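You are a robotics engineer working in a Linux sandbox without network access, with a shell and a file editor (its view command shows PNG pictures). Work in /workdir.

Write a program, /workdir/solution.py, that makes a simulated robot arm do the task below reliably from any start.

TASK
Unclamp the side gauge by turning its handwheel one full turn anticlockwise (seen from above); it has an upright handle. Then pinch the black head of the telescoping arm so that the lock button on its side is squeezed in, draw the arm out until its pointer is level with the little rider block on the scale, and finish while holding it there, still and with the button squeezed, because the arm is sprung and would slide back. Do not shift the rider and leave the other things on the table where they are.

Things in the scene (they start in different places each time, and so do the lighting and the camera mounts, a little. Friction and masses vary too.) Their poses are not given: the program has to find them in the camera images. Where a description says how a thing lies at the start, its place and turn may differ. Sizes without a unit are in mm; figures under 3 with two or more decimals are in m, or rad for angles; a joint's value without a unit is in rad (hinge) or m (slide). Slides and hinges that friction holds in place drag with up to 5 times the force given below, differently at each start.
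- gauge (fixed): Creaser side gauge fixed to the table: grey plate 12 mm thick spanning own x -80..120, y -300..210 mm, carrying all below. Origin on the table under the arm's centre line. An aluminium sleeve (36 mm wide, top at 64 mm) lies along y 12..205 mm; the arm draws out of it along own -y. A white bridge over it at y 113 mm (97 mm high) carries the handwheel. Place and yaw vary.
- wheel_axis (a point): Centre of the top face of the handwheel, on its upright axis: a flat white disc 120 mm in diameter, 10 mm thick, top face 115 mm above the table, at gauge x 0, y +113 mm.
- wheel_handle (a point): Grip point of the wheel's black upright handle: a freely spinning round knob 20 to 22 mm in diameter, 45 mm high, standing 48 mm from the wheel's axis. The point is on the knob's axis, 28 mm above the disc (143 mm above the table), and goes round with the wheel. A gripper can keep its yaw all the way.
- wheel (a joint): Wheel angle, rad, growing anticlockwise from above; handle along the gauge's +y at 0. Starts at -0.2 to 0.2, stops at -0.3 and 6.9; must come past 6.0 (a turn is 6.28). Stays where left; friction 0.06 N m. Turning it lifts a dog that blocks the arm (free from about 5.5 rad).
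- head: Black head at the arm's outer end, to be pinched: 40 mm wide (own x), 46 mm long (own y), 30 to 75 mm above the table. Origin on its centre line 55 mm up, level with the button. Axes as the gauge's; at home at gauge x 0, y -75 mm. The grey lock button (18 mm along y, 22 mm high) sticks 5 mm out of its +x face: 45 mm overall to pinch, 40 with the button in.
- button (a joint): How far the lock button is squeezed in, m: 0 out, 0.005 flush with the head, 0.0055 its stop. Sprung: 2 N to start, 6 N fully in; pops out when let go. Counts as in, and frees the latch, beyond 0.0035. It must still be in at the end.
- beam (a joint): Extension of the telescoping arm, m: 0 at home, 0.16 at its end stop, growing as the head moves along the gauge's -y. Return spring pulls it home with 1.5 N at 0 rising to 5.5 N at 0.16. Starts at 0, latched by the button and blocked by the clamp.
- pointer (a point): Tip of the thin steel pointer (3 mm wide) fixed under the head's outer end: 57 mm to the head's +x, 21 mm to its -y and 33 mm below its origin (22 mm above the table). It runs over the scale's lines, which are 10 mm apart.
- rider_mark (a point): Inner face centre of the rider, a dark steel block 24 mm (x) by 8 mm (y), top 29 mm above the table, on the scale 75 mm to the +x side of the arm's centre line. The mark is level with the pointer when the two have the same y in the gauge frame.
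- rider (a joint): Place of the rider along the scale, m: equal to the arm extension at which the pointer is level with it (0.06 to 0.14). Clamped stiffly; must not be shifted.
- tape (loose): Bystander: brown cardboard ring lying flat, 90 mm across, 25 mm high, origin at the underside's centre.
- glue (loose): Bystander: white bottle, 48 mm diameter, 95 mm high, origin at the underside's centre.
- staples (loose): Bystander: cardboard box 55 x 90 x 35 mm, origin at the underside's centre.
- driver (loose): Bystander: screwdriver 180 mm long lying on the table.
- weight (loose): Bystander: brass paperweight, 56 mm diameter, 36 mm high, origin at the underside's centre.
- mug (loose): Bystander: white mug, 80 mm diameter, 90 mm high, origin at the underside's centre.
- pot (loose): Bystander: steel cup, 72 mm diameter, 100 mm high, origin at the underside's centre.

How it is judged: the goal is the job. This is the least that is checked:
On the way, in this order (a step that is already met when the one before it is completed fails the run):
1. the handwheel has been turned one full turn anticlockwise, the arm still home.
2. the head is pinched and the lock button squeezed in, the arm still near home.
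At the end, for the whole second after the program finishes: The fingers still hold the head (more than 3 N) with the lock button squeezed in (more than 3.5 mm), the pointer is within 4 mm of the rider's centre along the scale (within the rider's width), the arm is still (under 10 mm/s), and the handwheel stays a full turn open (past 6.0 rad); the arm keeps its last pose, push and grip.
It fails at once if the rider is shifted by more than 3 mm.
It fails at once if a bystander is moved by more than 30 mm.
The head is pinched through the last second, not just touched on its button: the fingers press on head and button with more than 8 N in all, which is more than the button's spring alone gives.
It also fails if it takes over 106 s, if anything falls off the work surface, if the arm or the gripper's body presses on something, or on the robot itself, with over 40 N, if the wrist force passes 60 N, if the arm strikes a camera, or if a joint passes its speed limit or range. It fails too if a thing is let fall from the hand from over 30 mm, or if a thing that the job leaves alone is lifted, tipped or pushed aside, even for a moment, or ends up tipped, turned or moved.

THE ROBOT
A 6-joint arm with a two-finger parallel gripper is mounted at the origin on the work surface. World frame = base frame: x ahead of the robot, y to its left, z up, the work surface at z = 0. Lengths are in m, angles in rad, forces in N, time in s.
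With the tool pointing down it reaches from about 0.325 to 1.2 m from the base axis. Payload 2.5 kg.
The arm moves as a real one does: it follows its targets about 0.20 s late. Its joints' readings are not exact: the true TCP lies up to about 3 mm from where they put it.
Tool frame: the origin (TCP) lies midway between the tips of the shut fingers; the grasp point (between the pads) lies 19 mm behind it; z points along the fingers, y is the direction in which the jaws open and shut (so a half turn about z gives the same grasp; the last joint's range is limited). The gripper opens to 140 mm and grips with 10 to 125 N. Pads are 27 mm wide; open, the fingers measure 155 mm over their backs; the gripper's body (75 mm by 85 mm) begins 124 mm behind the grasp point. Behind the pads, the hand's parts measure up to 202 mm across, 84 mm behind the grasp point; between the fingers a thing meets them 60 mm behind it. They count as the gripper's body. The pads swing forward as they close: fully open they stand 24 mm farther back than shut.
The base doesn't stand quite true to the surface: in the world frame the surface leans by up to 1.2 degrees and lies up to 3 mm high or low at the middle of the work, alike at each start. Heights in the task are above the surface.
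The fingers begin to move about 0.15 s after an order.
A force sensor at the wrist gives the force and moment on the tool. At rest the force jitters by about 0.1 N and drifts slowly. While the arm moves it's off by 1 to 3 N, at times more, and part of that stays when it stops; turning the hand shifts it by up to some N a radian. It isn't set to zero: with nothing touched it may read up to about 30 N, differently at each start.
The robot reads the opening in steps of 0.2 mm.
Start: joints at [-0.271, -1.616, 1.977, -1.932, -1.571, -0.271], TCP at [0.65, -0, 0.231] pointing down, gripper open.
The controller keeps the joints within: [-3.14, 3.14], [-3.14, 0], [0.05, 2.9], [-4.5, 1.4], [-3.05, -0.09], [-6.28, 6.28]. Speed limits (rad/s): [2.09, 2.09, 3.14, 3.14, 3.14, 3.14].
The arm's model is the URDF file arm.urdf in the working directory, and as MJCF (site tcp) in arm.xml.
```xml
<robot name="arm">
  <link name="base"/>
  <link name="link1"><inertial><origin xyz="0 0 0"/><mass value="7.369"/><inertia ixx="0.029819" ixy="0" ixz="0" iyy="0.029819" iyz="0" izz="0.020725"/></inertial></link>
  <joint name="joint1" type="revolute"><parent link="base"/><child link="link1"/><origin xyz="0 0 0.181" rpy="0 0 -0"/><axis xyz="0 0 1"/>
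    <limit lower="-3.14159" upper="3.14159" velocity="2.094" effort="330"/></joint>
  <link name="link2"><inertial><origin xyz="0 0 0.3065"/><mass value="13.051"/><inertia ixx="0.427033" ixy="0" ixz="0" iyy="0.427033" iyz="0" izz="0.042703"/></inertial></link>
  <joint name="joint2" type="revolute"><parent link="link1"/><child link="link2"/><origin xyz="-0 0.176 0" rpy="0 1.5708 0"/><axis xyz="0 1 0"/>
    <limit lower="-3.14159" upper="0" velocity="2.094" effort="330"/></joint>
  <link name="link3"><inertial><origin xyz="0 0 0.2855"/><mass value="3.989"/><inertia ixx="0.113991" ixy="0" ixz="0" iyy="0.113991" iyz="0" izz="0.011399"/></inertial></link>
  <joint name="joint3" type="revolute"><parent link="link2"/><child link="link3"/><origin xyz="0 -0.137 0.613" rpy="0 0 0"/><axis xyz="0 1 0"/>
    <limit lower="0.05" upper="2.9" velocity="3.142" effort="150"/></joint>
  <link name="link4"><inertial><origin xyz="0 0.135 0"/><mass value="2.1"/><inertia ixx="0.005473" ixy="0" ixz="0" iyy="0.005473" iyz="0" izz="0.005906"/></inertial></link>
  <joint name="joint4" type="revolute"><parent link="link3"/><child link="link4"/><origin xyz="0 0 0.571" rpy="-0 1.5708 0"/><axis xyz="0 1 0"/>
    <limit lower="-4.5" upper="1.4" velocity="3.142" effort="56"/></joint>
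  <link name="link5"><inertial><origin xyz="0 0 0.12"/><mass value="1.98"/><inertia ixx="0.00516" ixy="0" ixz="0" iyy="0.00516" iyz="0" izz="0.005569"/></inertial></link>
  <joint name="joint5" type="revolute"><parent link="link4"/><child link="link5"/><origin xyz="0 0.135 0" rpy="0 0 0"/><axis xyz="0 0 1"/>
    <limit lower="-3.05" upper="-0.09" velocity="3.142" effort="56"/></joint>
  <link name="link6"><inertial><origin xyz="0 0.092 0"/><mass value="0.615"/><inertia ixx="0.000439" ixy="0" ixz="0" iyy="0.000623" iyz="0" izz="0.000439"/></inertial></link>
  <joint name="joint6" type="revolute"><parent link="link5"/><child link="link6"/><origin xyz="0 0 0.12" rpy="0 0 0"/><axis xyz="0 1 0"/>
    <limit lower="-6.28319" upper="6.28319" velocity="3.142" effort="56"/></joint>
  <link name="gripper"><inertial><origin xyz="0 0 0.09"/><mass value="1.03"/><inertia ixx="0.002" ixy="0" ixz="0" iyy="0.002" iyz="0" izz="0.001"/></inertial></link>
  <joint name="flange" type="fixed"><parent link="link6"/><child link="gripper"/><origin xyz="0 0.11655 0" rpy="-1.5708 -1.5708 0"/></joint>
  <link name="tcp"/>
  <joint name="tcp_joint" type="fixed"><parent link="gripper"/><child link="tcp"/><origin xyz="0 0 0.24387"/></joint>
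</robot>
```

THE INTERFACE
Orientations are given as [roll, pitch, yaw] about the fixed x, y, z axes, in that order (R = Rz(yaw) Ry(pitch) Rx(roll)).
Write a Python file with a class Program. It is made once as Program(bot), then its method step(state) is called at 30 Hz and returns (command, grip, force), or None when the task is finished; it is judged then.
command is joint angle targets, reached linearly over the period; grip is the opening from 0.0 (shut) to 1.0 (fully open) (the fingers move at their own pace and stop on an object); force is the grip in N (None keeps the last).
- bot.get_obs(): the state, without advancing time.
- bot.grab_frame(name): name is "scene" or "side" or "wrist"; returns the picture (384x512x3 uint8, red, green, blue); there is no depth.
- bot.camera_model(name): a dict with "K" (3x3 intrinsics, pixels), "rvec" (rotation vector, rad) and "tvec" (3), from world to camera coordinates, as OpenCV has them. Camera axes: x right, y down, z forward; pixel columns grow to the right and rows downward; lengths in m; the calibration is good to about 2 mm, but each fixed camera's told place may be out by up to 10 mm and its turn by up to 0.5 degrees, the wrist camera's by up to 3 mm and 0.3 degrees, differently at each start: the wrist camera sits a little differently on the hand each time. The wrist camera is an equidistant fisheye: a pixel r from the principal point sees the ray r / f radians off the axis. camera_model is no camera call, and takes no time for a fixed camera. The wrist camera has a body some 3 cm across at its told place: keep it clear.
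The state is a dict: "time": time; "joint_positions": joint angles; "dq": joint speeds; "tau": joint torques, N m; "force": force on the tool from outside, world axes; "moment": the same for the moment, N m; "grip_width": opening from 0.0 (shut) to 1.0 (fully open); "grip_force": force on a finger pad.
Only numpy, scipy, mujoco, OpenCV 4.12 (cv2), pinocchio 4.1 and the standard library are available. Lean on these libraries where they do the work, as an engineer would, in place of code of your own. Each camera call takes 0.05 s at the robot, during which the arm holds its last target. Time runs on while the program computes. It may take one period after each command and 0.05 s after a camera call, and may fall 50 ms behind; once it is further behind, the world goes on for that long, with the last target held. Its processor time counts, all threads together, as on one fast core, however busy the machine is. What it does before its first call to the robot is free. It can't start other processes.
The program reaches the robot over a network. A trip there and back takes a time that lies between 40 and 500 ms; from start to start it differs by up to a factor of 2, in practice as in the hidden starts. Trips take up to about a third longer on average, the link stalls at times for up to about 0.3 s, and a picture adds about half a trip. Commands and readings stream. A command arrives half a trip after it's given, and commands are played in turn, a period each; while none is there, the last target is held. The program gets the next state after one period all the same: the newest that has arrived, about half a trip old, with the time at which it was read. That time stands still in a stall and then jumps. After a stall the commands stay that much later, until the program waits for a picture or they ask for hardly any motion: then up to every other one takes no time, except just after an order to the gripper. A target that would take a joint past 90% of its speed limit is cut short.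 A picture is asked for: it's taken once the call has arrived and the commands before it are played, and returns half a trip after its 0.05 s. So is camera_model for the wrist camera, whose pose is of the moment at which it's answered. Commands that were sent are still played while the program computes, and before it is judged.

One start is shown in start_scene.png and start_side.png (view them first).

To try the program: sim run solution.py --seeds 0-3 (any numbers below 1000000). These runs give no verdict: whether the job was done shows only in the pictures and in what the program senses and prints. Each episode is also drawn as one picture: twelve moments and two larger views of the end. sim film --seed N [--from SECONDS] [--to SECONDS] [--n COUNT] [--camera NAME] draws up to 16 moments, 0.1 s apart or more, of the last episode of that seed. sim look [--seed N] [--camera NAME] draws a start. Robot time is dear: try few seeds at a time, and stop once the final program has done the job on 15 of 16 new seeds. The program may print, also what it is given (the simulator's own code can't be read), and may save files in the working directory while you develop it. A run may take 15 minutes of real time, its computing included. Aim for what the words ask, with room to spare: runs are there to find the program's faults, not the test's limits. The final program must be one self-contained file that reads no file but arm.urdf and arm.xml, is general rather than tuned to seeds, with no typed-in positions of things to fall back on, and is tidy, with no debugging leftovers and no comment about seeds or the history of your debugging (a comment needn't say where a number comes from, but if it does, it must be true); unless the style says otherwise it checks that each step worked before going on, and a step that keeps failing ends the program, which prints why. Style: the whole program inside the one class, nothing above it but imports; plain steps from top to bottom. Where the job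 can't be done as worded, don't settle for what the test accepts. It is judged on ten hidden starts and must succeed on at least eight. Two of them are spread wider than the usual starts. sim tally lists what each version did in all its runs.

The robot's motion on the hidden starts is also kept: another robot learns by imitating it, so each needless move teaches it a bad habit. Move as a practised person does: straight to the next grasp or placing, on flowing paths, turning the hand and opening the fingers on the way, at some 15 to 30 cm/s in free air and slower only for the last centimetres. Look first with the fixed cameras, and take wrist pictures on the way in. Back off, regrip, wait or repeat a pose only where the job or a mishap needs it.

View /workdir/start_scene.png

View /workdir/start_side.png

```bash
cd /workdir; ls -la; cat arm.xml; sim --help; nproc
```

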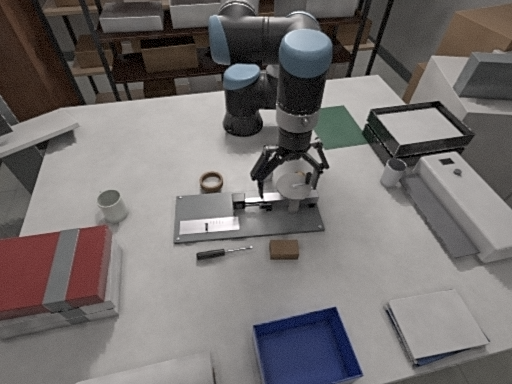

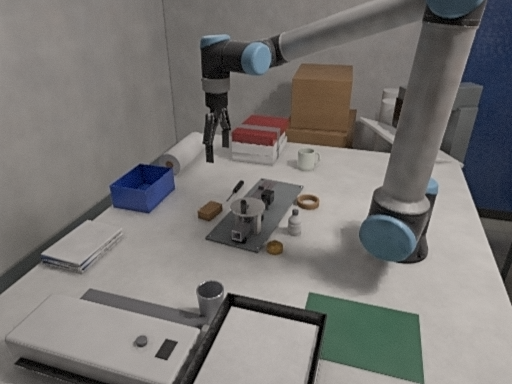

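```text
total 572
drwxr-xr-x  3 agent agent   4096 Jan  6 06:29 .
drwxr-xr-x 23 root  root    4096 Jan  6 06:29 ..
-rw-r--r--  1 agent agent   2862 Jan  1  1970 arm.urdf
-rw-r--r--  1 agent agent   1916 Jan  1  1970 arm.xml
drwxr-xr-x  2 agent agent   4096 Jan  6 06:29 pics
-rw-r--r--  1 agent agent 297022 Jan  1  1970 start_scene.png
-rw-r--r--  1 agent agent 265084 Jan  1  1970 start_side.png
<mujoco model="arm">
  <compiler angle="radian" eulerseq="XYZ"/>
  <worldbody>
    <body name="link1" pos="0 0 0.181" euler="0 0 -0">
      <joint name="joint1" axis="0 0 1" range="-3.14159 3.14159" armature="7.39"/>
      <inertial pos="0 0 0" mass="7.369" fullinertia="0.029819 0.029819 0.020725 0 0 0"/>
      <body name="link2" pos="-0 0.176 0" euler="0 1.5708 0">
        <joint name="joint2" axis="0 1 0" range="-3.14159 0" armature="7.4"/>
        <inertial pos="0 0 0.3065" mass="13.051" fullinertia="0.427033 0.427033 0.042703 0 0 0"/>
        <body name="link3" pos="0 -0.137 0.613" euler="0 0 0">
          <joint name="joint3" axis="0 1 0" range="0.05 2.9" armature="2.78"/>
          <inertial pos="0 0 0.2855" mass="3.989" fullinertia="0.113991 0.113991 0.011399 0 0 0"/>
          <body name="link4" pos="0 0 0.571" euler="-0 1.5708 0">
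            <joint name="joint4" axis="0 1 0" range="-4.5 1.4" armature="0.849"/>
            <inertial pos="0 0.135 0" mass="2.1" fullinertia="0.005473 0.005473 0.005906 0 0 0"/>
            <body name="link5" pos="0 0.135 0" euler="0 0 0">
              <joint name="joint5" axis="0 0 1" range="-3.05 -0.09" armature="0.84"/>
              <inertial pos="0 0 0.12" mass="1.98" fullinertia="0.00516 0.00516 0.005569 0 0 0"/>
              <body name="link6" pos="0 0 0.12" euler="0 0 0">
                <joint name="joint6" axis="0 1 0" range="-6.28319 6.28319" armature="0.833"/>
                <inertial pos="0 0.092 0" mass="0.615" fullinertia="0.000439 0.000623 0.000439 0 0 0"/>
                <body name="gripper" pos="0 0.11655 0" euler="-1.5708 -1.5708 0">
                  <inertial pos="0 0 0.090" mass="1.03" diaginertia="0.002 0.002 0.001"/>
                  <site name="tcp" pos="0 0 0.24387"/>
                </body>
              </body>
            </body>
          </body>
        </body>
      </body>
    </body>
  </worldbody>
</mujoco>usage: sim [-h] {run,look,film,tally} ...

positional arguments:
  {run,look,film,tally}

options:
  -h, --help            show this help message and exit
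4
```

```bash
cd /workdir; for c in run look film tally; do sim $c --help; done; ls pics; for s in 0 1 2 3; do sim look --seed $s; done; sim look --seed 0 --camera wrist; ls pics; python -V; python -c "import matplotlib"
```

```text
usage: sim run [-h] [--seeds SEEDS] [--film] program

positional arguments:
  program

options:
  -h, --help     show this help message and exit
  --seeds SEEDS
  --film
usage: sim look [-h] [--seed SEED] [--camera CAMERA]

options:
  -h, --help       show this help message and exit
  --seed SEED
  --camera CAMERA
usage: sim film [-h] [--seed SEED] [--from START] [--to STOP] [--n N]
                [--camera CAMERA]

options:
  -h, --help       show this help message and exit
  --seed SEED
  --from START
  --to STOP
  --n N
  --camera CAMERA
usage: sim tally [-h] [program]

positional arguments:
  program

options:
  -h, --help  show this help message and exit
picture: /workdir/pics/look_1.png
picture: /workdir/pics/look_2.png
picture: /workdir/pics/look_3.png
picture: /workdir/pics/look_4.png
picture: /workdir/pics/look_5.png
look_1.png
look_2.png
look_3.png
look_4.png
look_5.png
Python 3.13.15
Traceback (most recent call last):
  File "<string>", line 1, in <module>
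    import matplotlib
ModuleNotFoundError: No module named 'matplotlib'
```

View /workdir/pics/look_1.png

View /workdir/pics/look_2.png

View /workdir/pics/look_3.png

View /workdir/pics/look_5.png

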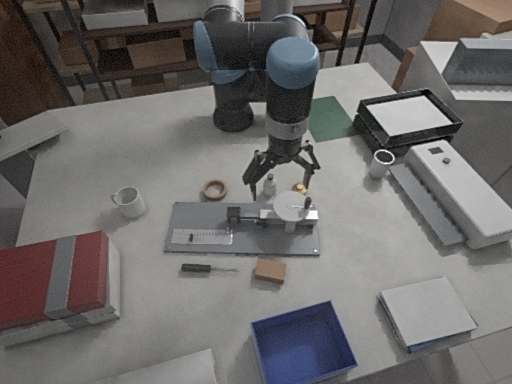

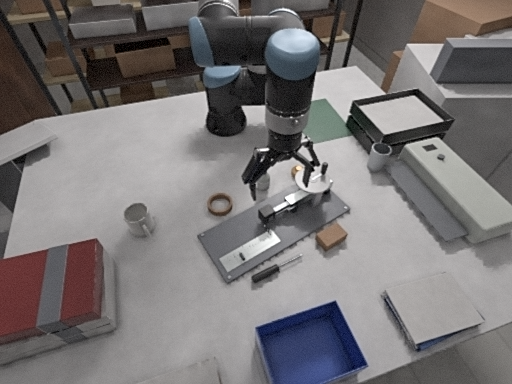

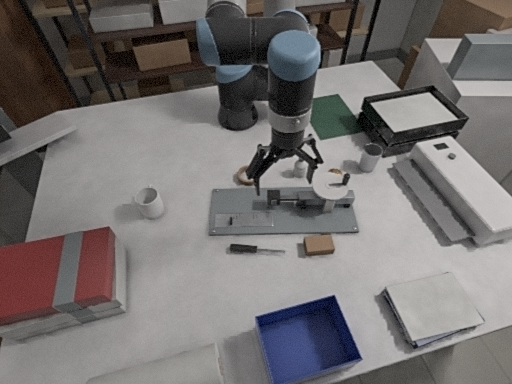

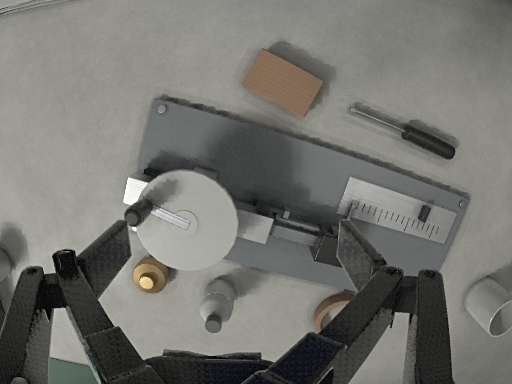

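```bash
mkdir -p /workdir/dev/data; cd /workdir; cat > dev/collect.py <<'E'
import numpy as np, pickle, time, os
class Program:
    def __init__(s,bot):
        s.bot=bot; s.g=s.run(); s.st=None
    def step(s,st):
        s.st=st
        return next(s.g,None)
    def snap(s,n):
        t0=s.bot.get_obs()['time']
        im=s.bot.grab_frame(n); o=s.bot.get_obs(); cm=s.bot.camera_model(n); o2=s.bot.get_obs()
        print(n,t0,o['time'],o2['time'])
        return dict(name=n,im=im,cm=cm,q=np.array(o2['joint_positions']))
    def run(s):
        D=[s.snap(n) for n in('scene','side','wrist')]
        print(s.st)
        q0=np.array(s.st['joint_positions'])
        q1=q0+[0,0,0,0,0,1.57]
        for i in range(40):
            u=(i+1)/40;u=u*u*(3-2*u)
            yield q0+u*(q1-q0),1-0.55*u,20
        for i in range(20): yield q1,0.45,20
        D.append(s.snap('wrist'))
        print(s.st)
        for d in D: print(d['cm'])
        pickle.dump(D,open('/workdir/dev/data/c_%d.pkl'%(time.time_ns()),'wb'))
E
sim run dev/collect.py --seeds 0-3; ls dev/data
```

```text
seed 0: ran (4.94 s)
  peaks (forces smoothed over 0.04 s; joint_speed as a share of its limit): {'wrist_N': 0.14, 'joint_speed': 0.54}
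  printed:
    scene 0.0 0.225 0.225
    side 0.225 0.55 0.55
    wrist 0.55 0.85 1.0667
    {'time': 0.0, 'joint_positions': array([-0.27100397, -1.61630192,  1.97740753, -1.93189859, -1.57080028,
           -0.2710105 ]), 'dq': array([ 0.00208477, -0.00098887, -0.00447124, -0.0013933 , -0.00329998,
           -0.00021621]), 'tau': array([ 6.77698756e-01, -4.08862080e+01, -4.45440434e+01, -4.25599233e+00,
            1.48401018e-02,  5.39073466e-03]), 'force': array([  9.32877356,  18.0794565 , -30.29262878]), 'moment': array([ 0.33840355, -0.23939571, -0.03722123]), 'grip_force': 0.0, 'grip_width': 0.9997499999999999}
    wrist 3.0667 3.3583 3.5667
    {'time': 3.0667, 'joint_positions': array([-0.27100841, -1.61629808,  1.97741179, -1.93189824, -1.57080282,
            1.29763475]), 'dq': array([-0.00362038, -0.00086357,  0.0033033 , -0.00275555, -0.00048989,
            0.01521008]), 'tau': array([ 6.59303803e-01, -4.09357255e+01, -4.45411602e+01, -4.25812865e+00,
            9.41367178e-03, -1.03525065e-01]), 'force': array([ 13.08710829,  12.91078193, -30.42189385]), 'moment': array([ 0.53441009, -0.15461063,  0.16381591]), 'grip_force': 0.0, 'grip_width': 0.44949999999999996}
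    {'K': array([[302.63967834,   0.        , 253.76435807],
           [  0.        , 302.63967834, 195.36758425],
           [  0.        ,   0.        ,   1.        ]]), 'rvec': array([ 2.04798117,  1.5579412 , -0.53117762]), 'tvec': array([-0.098169  , -0.3456647 ,  1.41653464])}
    {'K': array([[391.49286922,   0.        , 254.59997547],
           [  0.        , 391.49286922, 194.92580161],
           [  0.        ,   0.        ,   1.        ]]), 'rvec': array([ 0.41589698, -2.52822869,  1.54657785]), 'tvec': array([0.49349362, 0.19489479, 1.2896305 ])}
    {'K': array([[330.25303328,   0.        , 252.07073085],
           [  0.        , 330.25303328, 190.67820794],
           [  0.        ,   0.        ,   1.        ]]), 'rvec': array([-2.09372273,  2.0932783 ,  0.25153725]), 'tvec': array([-0.01472589,  0.59987166,  0.61635785])}
    {'K': array([[330.25303328,   0.        , 252.07073085],
           [  0.        , 330.25303328, 190.67820794],
           [  0.        ,   0.        ,   1.        ]]), 'rvec': array([-1.59553777e-03,  3.11792232e+00,  3.76139323e-01]), 'tvec': array([ 0.63550142, -0.03091109,  0.46253805])}
seed 1: ran (5.44 s)
  peaks (forces smoothed over 0.04 s; joint_speed as a share of its limit): {'wrist_N': 0.14, 'joint_speed': 0.54}
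  printed:
    scene 0.0 0.2917 0.2917
    side 0.2917 0.6833 0.6833
    wrist 0.6833 1.075 1.3583
    {'time': 0.0, 'joint_positions': array([-0.27099916, -1.61629751,  1.97740082, -1.93190338, -1.57079892,
           -0.27099777]), 'dq': array([-5.35780190e-04,  8.58435097e-04, -3.91232320e-03,  2.61485944e-05,
            3.99218707e-03,  3.09032094e-03]), 'tau': array([ 6.80691190e-01, -4.09043033e+01, -4.45372136e+01, -4.25394303e+00,
            3.00888807e-02,  1.27213801e-02]), 'force': array([  2.73364839, -17.12904371,  -7.80848702]), 'moment': array([-0.03647475,  0.11983915, -0.25529429]), 'grip_force': 0.0, 'grip_width': 0.9997499999999999}
    wrist 3.3 3.7917 4.0333
    {'time': 3.3, 'joint_positions': array([-0.27100388, -1.6162936 ,  1.97740381, -1.93190472, -1.57079485,
            1.29413309]), 'dq': array([-4.35942552e-04, -3.23328234e-03, -1.16695251e-06,  2.72012183e-03,
            1.12577692e-03,  4.97515894e-02]), 'tau': array([ 6.65495910e-01, -4.09343743e+01, -4.45514782e+01, -4.24566346e+00,
            4.80677730e-03, -3.00040395e-01]), 'force': array([ -1.68926427, -16.50628259,  -7.87446256]), 'moment': array([ 0.03287607, -0.02005101,  0.0478158 ]), 'grip_force': 0.0, 'grip_width': 0.44949999999999996}
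    {'K': array([[302.63967834,   0.        , 253.76435807],
           [  0.        , 302.63967834, 195.36758425],
           [  0.        ,   0.        ,   1.        ]]), 'rvec': array([ 2.0545836 ,  1.49918529, -0.52895381]), 'tvec': array([-0.12888506, -0.34110575,  1.3954639 ])}
    {'K': array([[391.49286922,   0.        , 254.59997547],
           [  0.        , 391.49286922, 194.92580161],
           [  0.        ,   0.        ,   1.        ]]), 'rvec': array([ 0.35485669, -2.52602489,  1.52876251]), 'tvec': array([0.5001954 , 0.17477951, 1.3111843 ])}
    {'K': array([[330.25303328,   0.        , 252.07073085],
           [  0.        , 330.25303328, 190.67820794],
           [  0.        ,   0.        ,   1.        ]]), 'rvec': array([-2.09372285,  2.09327827,  0.25153714]), 'tvec': array([-0.0147288 ,  0.59987149,  0.61635758])}
    {'K': array([[330.25303328,   0.        , 252.07073085],
           [  0.        , 330.25303328, 190.67820794],
           [  0.        ,   0.        ,   1.        ]]), 'rvec': array([-1.57613056e-03,  3.11793112e+00,  3.76139445e-01]), 'tvec': array([ 0.63550581, -0.03092103,  0.4625329 ])}
seed 2: ran (5.76 s)
  peaks (forces smoothed over 0.04 s; joint_speed as a share of its limit): {'wrist_N': 0.14, 'joint_speed': 0.54}
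  printed:
    scene 0.0 0.2917 0.2917
    side 0.2917 0.7417 0.7417
    wrist 0.7417 1.1833 1.4833
    {'time': 0.0, 'joint_positions': array([-0.27099268, -1.61629734,  1.97740392, -1.93189904, -1.57080416,
           -0.27099391]), 'dq': array([-0.00100835, -0.00150756,  0.00173351,  0.00155114,  0.00215599,
           -0.00300267]), 'tau': array([ 6.77748329e-01, -4.09164671e+01, -4.45445827e+01, -4.25626743e+00,
            1.60922311e-02, -1.00691304e-02]), 'force': array([ -0.69615122,  -6.61490037, -25.96793823]), 'moment': array([ 0.44894052, -0.0435299 ,  0.00105152]), 'grip_force': 0.0, 'grip_width': 0.9997499999999999}
    wrist 3.5583 4.025 4.3333
    {'time': 3.5583, 'joint_positions': array([-0.27099572, -1.61630221,  1.97740171, -1.93190219, -1.57080909,
            1.29631278]), 'dq': array([-0.00105877, -0.00056282, -0.00203467,  0.00170349,  0.00154801,
            0.02506005]), 'tau': array([ 6.76807340e-01, -4.09190040e+01, -4.45382872e+01, -4.25260562e+00,
           -3.06681835e-03, -1.82884719e-01]), 'force': array([ -1.86509513,  -7.57270415, -26.02270289]), 'moment': array([ 0.01462496, -0.41408649,  0.10890216]), 'grip_force': 0.0, 'grip_width': 0.44949999999999996}
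    {'K': array([[302.63967834,   0.        , 253.76435807],
           [  0.        , 302.63967834, 195.36758425],
           [  0.        ,   0.        ,   1.        ]]), 'rvec': array([ 2.04730336,  1.56705758, -0.5555715 ]), 'tvec': array([-0.08382025, -0.36459767,  1.41423699])}
    {'K': array([[391.49286922,   0.        , 254.59997547],
           [  0.        , 391.49286922, 194.92580161],
           [  0.        ,   0.        ,   1.        ]]), 'rvec': array([ 0.40368778, -2.52651957,  1.52257383]), 'tvec': array([0.51342044, 0.19700044, 1.32187113])}
    {'K': array([[330.25303328,   0.        , 252.07073085],
           [  0.        , 330.25303328, 190.67820794],
           [  0.        ,   0.        ,   1.        ]]), 'rvec': array([-2.0937231 ,  2.09327821,  0.25153731]), 'tvec': array([-0.01473327,  0.59987284,  0.61635815])}
    {'K': array([[330.25303328,   0.        , 252.07073085],
           [  0.        , 330.25303328, 190.67820794],
           [  0.        ,   0.        ,   1.        ]]), 'rvec': array([-1.57569020e-03,  3.11792320e+00,  3.76134324e-01]), 'tvec': array([ 0.6354957 , -0.03092261,  0.46253585])}
seed 3: ran (5.59 s)
  peaks (forces smoothed over 0.04 s; joint_speed as a share of its limit): {'wrist_N': 0.15, 'joint_speed': 0.52}
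  printed:
    scene 0.0 0.3 0.3
    side 0.3 0.7083 0.7083
    wrist 0.7083 1.0833 1.425
    {'time': 0.0, 'joint_positions': array([-0.27099735, -1.61629821,  1.97739911, -1.93189958, -1.57079245,
           -0.27100031]), 'dq': array([-0.00163243,  0.00208382, -0.00026159,  0.00230548, -0.00088883,
           -0.00211275]), 'tau': array([ 6.66198751e-01, -4.09369035e+01, -4.45476915e+01, -4.24078594e+00,
            2.26039862e-02, -2.10790931e-03]), 'force': array([ 8.50118532, -0.08780739,  0.68916186]), 'moment': array([-0.0131056 , -0.11253646,  0.02254047]), 'grip_force': 0.0, 'grip_width': 0.9997499999999999}
    wrist 3.3917 3.9 4.15
    {'time': 3.3917, 'joint_positions': array([-0.27099066, -1.61629306,  1.97739867, -1.93189934, -1.57079885,
            1.2937616 ]), 'dq': array([ 0.0004995 , -0.00206307, -0.00035174,  0.00120618, -0.00071276,
            0.0481329 ]), 'tau': array([ 6.40863606e-01, -4.09159061e+01, -4.45358342e+01, -4.24411491e+00,
            7.25799601e-03, -3.30562156e-01]), 'force': array([ 8.06336773, -1.89554825,  0.09902487]), 'moment': array([-0.01236839, -0.12121524,  0.0706438 ]), 'grip_force': 0.0, 'grip_width': 0.44949999999999996}
    {'K': array([[302.63967834,   0.        , 253.76435807],
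           [  0.        , 302.63967834, 195.36758425],
           [  0.        ,   0.        ,   1.        ]]), 'rvec': array([ 2.05350981,  1.55489964, -0.54583025]), 'tvec': array([-0.08751995, -0.36740649,  1.41687764])}
    {'K': array([[391.49286922,   0.        , 254.59997547],
           [  0.        , 391.49286922, 194.92580161],
           [  0.        ,   0.        ,   1.        ]]), 'rvec': array([ 0.39242758, -2.50275881,  1.57920184]), 'tvec': array([0.48010034, 0.21402066, 1.31564246])}
    {'K': array([[330.25303328,   0.        , 252.07073085],
           [  0.        , 330.25303328, 190.67820794],
           [  0.        ,   0.        ,   1.        ]]), 'rvec': array([-2.09372291,  2.09327809,  0.2515372 ]), 'tvec': array([-0.01472825,  0.59987141,  0.61635758])}
    {'K': array([[330.25303328,   0.        , 252.07073085],
           [  0.        , 330.25303328, 190.67820794],
           [  0.        ,   0.        ,   1.        ]]), 'rvec': array([-1.58217916e-03,  3.11792987e+00,  3.76149829e-01]), 'tvec': array([ 0.63550684, -0.03092382,  0.46253309])}
seed 0 drawn, picture: /workdir/pics/film_4_0.png
seed 1 drawn, picture: /workdir/pics/film_4_1.png
seed 2 drawn, picture: /workdir/pics/film_4_2.png
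seed 3 drawn, picture: /workdir/pics/film_4_3.png
4 run
c_1799217078896939439.pkl
c_1799217079006255257.pkl
c_1799217079088539056.pkl
c_1799217079195650492.pkl
```

```bash
cd /workdir; cat > dev/v.py <<'E'
import pickle,glob,cv2,numpy as np,pinocchio as pin
np.set_printoptions(precision=4,suppress=True)
m=pin.buildModelFromUrdf('arm.urdf');d=m.createData();f=m.getFrameId('tcp')
for k,fn in enumerate(sorted(glob.glob('dev/data/c_*'))):
    D=pickle.load(open(fn,'rb'))
    for x in D[2:]:
        pin.framesForwardKinematics(m,d,x['q']);T=d.oMf[f].homogeneous
        C=np.eye(4);C[:3,:3]=cv2.Rodrigues(x['cm']['rvec'])[0];C[:3,3]=x['cm']['tvec']
        if k==0: print(T,np.linalg.inv(C@T))
    cv2.imwrite(f'dev/w{k}.png',np.vstack([cv2.resize(x['im'][...,::-1],None,fx=2,fy=2,interpolation=cv2.INTER_CUBIC) for x in D[2:]]))
E
python dev/v.py
```

View /workdir/dev/w0.png

View /workdir/dev/w1.png

View /workdir/dev/w2.png

```text
[[ 1.      0.     -0.      0.65  ]
 [ 0.     -1.     -0.     -0.    ]
 [-0.      0.     -1.      0.2312]
 [ 0.      0.      0.      1.    ]] [[ 0.0003 -0.9713 -0.2378  0.0792]
 [ 1.      0.0001  0.001   0.0141]
 [-0.0009 -0.2378  0.9713 -0.2248]
 [ 0.      0.      0.      1.    ]]
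[[ 0.0008 -1.     -0.      0.65  ]
 [-1.     -0.0008 -0.     -0.    ]
 [ 0.      0.     -1.      0.2312]
 [ 0.      0.      0.      1.    ]] [[ 0.0003 -0.9713 -0.2378  0.0792]
 [ 1.      0.0001  0.001   0.0141]
 [-0.0009 -0.2378  0.9713 -0.2248]
 [ 0.      0.      0.      1.    ]]
```

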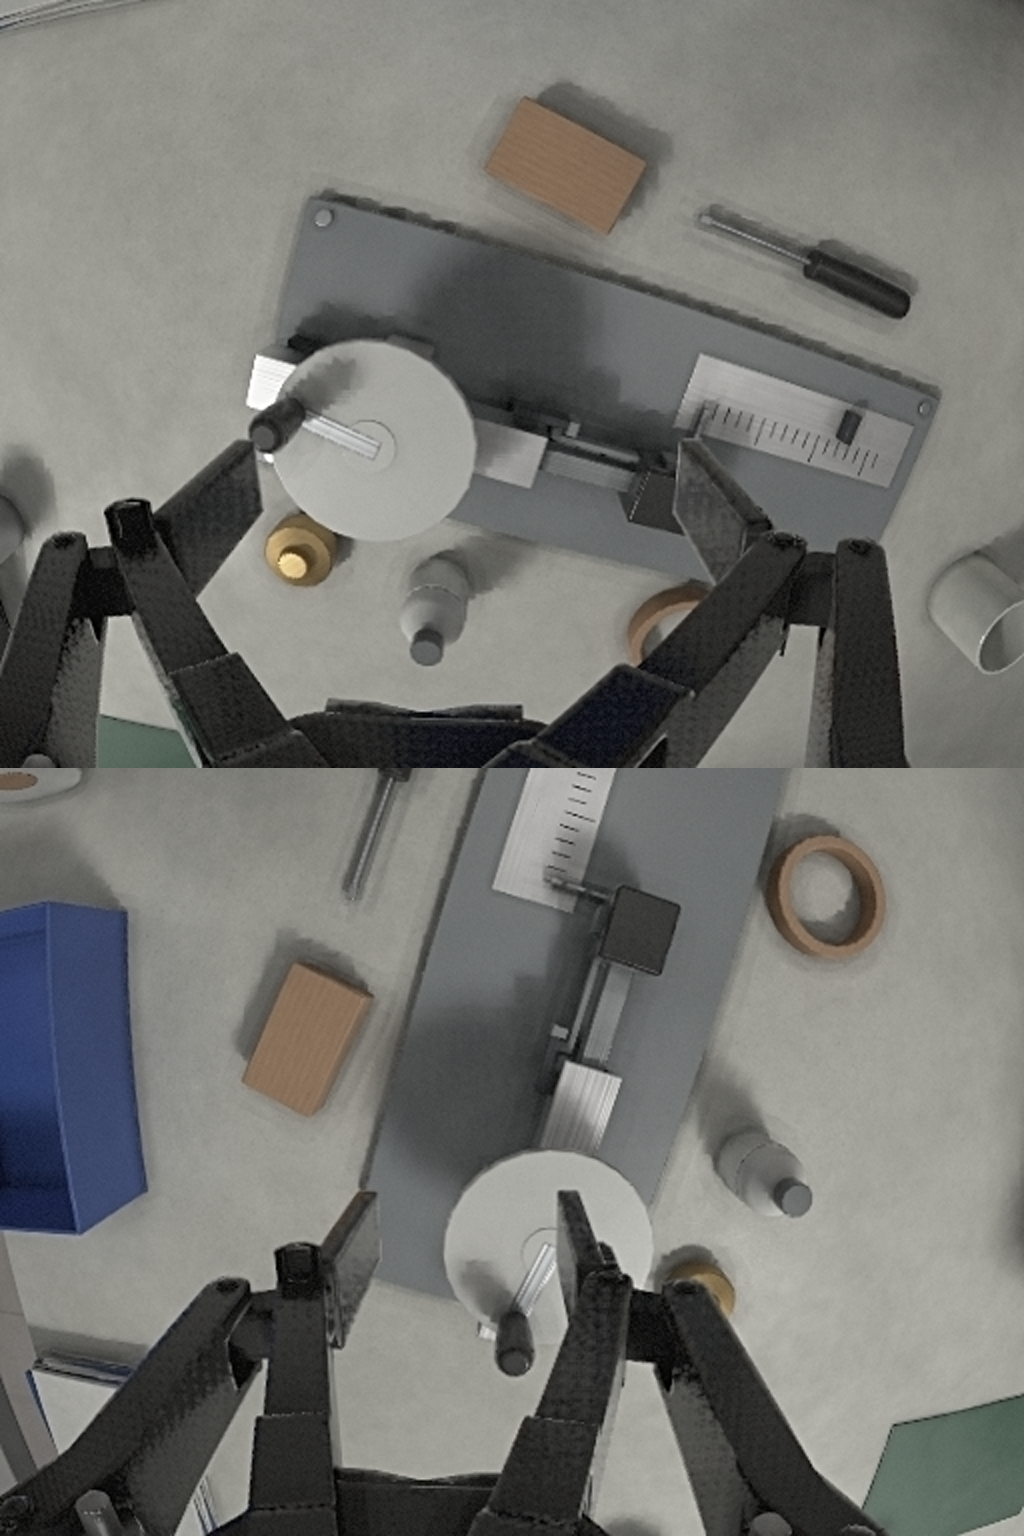

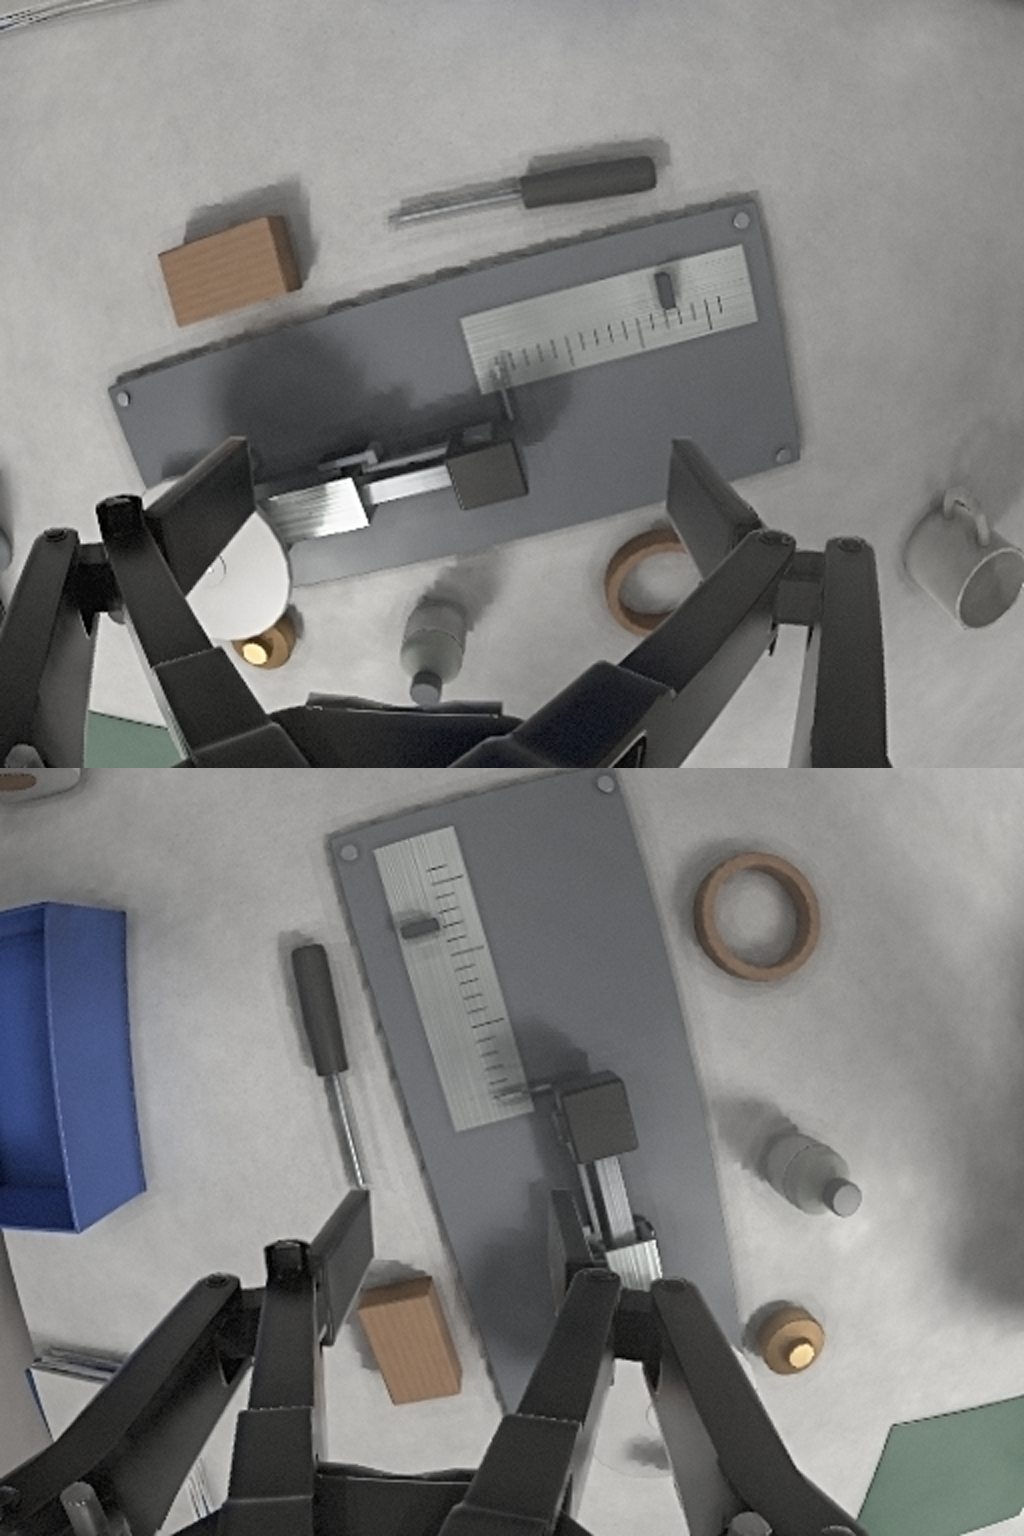

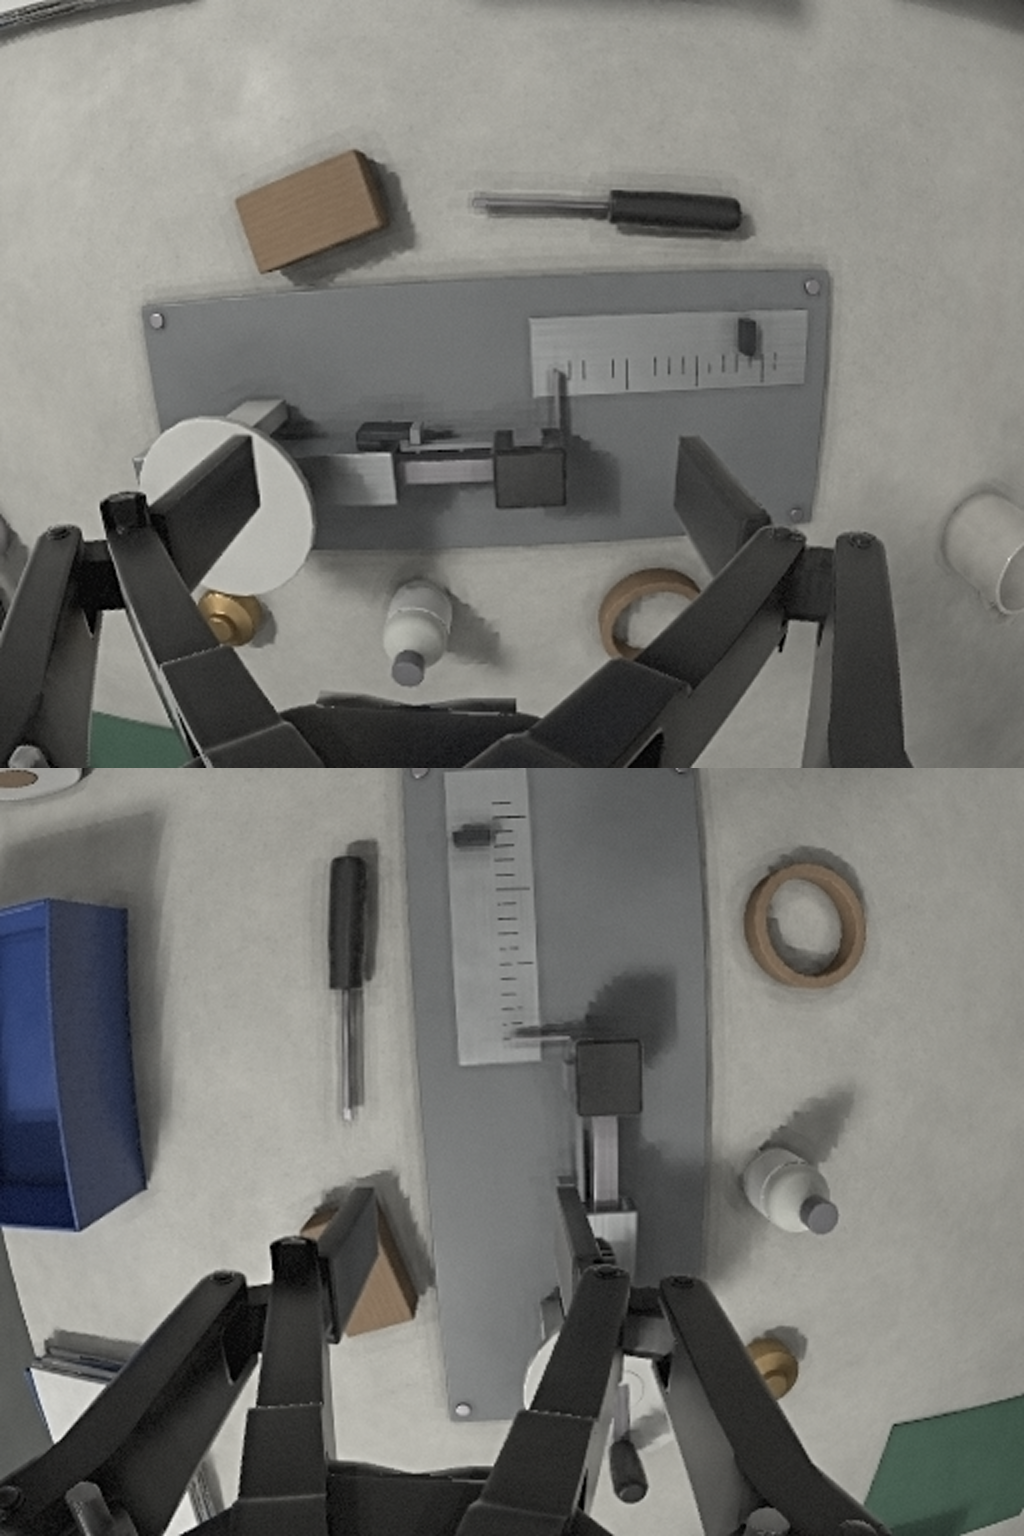

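```bash
cd /workdir; cat > dev/p.py <<'E'
import pickle,glob,cv2,numpy as np,time
from scipy.spatial.transform import Rotation as Ro
np.set_printoptions(precision=4,suppress=True,linewidth=150)
def H(r,t):
    T=np.eye(4);T[:3,:3]=Ro.from_rotvec(r).as_matrix();T[:3,3]=t;return T
def proj(v,P,G=np.eye(4)):
    T=H(v['cm']['rvec'],v['cm']['tvec'])@G;K=v['cm']['K']
    c=P@T[:3,:3].T+T[:3,3]
    if v['name']=='wrist':
        r=np.hypot(c[...,0],c[...,1])+1e-12;s=np.arctan2(r,c[...,2])/r
    else: s=1/c[...,2]
    return c[...,:2]*s[...,None]*K[0,0]+K[:2,2]
def ortho(v,xs,ys,z,G=np.eye(4),im=None):
    X,Y=np.meshgrid(xs,ys);P=np.dstack([X,Y,np.full_like(X,z)])
    uv=proj(v,P,G).astype('f4')
    return cv2.remap(v['im'] if im is None else im,uv,None,cv2.INTER_CUBIC,borderMode=cv2.BORDER_REPLICATE)
def coarse(D):
    st=.005;xs=np.arange(.2,1.2,st);ys=np.arange(-.6,.6,st);gx=gy=0
    for v in D:
        g=cv2.GaussianBlur(np.log(cv2.cvtColor(v['im'],cv2.COLOR_RGB2GRAY).astype('f4')+10),(0,0),1)
        o=cv2.GaussianBlur(ortho(v,xs,ys,.012,im=g),(0,0),1.2)
        a=cv2.Sobel(o,-1,1,0)/8;b=cv2.Sobel(o,-1,0,1)/8;n=np.hypot(a,b)+.02
        gx=gx+a/n;gy=gy+b/n
    P=[];N=[]
    for (x0,x1,y0,y1,s) in[(-.08,.12,-.3,.21,1),(.04,.105,-.28,-.08,-1)]:
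        for y in np.arange(y0+.005,y1,.012): P+=[(x0,y),(x1,y)];N+=[(-s,0),(s,0)]
        for x in np.arange(x0+.005,x1,.008): P+=[(x,y0),(x,y1)];N+=[(0,-s),(0,s)]
    P=np.array(P);N=np.array(N);R=70
    gx=cv2.copyMakeBorder(gx,R,R,R,R,0);gy=cv2.copyMakeBorder(gy,R,R,R,R,0);out=[]
    for yaw in np.radians(np.arange(-180,180,3)):
        M=np.array([[np.cos(yaw),-np.sin(yaw)],[np.sin(yaw),np.cos(yaw)]])
        ij=np.rint(P@M.T/st).astype(int)+R;n=N@M.T
        kx=np.zeros((2*R+1,)*2,'f4');ky=kx.copy();kx[ij[:,1],ij[:,0]]=n[:,0];ky[ij[:,1],ij[:,0]]=n[:,1]
        S=cv2.matchTemplate(gx,kx,cv2.TM_CCORR)+cv2.matchTemplate(gy,ky,cv2.TM_CCORR)
        _,m,_,l=cv2.minMaxLoc(S);out.append((m/len(P),xs[l[0]],ys[l[1]],yaw))
    out=np.array(out);b=out[out[:,0].argmax()]
    print(b,out[abs(out[:,3]-b[3])>.3][:,0].max())
    return b[1:]
if __name__=='__main__':
  rows=[]
  for fn in sorted(glob.glob('dev/data/c_*')):
    D=pickle.load(open(fn,'rb'));t=time.process_time();x,y,a=coarse(D[:3]);print(time.process_time()-t)
    G=H([0,0,a],[x,y,0])
    rows.append(np.hstack([ortho(v,np.arange(-.12,.16,.0014),np.arange(.25,-.34,-.0014),.012,G) for v in D]))
  cv2.imwrite('dev/o.png',np.vstack([np.hstack(rows[:2]),np.hstack(rows[2:])])[...,::-1])
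E
python dev/p.py
```

View /workdir/dev/o.png

```text
[ 0.8356  0.585  -0.05   -0.3142] 0.6909848284977739
0.37252492599999987
[ 1.2647  0.625  -0.015  -2.8798] 1.2199588078324513
0.23709647199999995
[1.2242 0.57   0.04   0.0524] 0.9894882530294439
0.24499936700000013
[ 1.1608  0.555   0.085  -0.2618] 1.1342981810210853
0.24645665800000005
```

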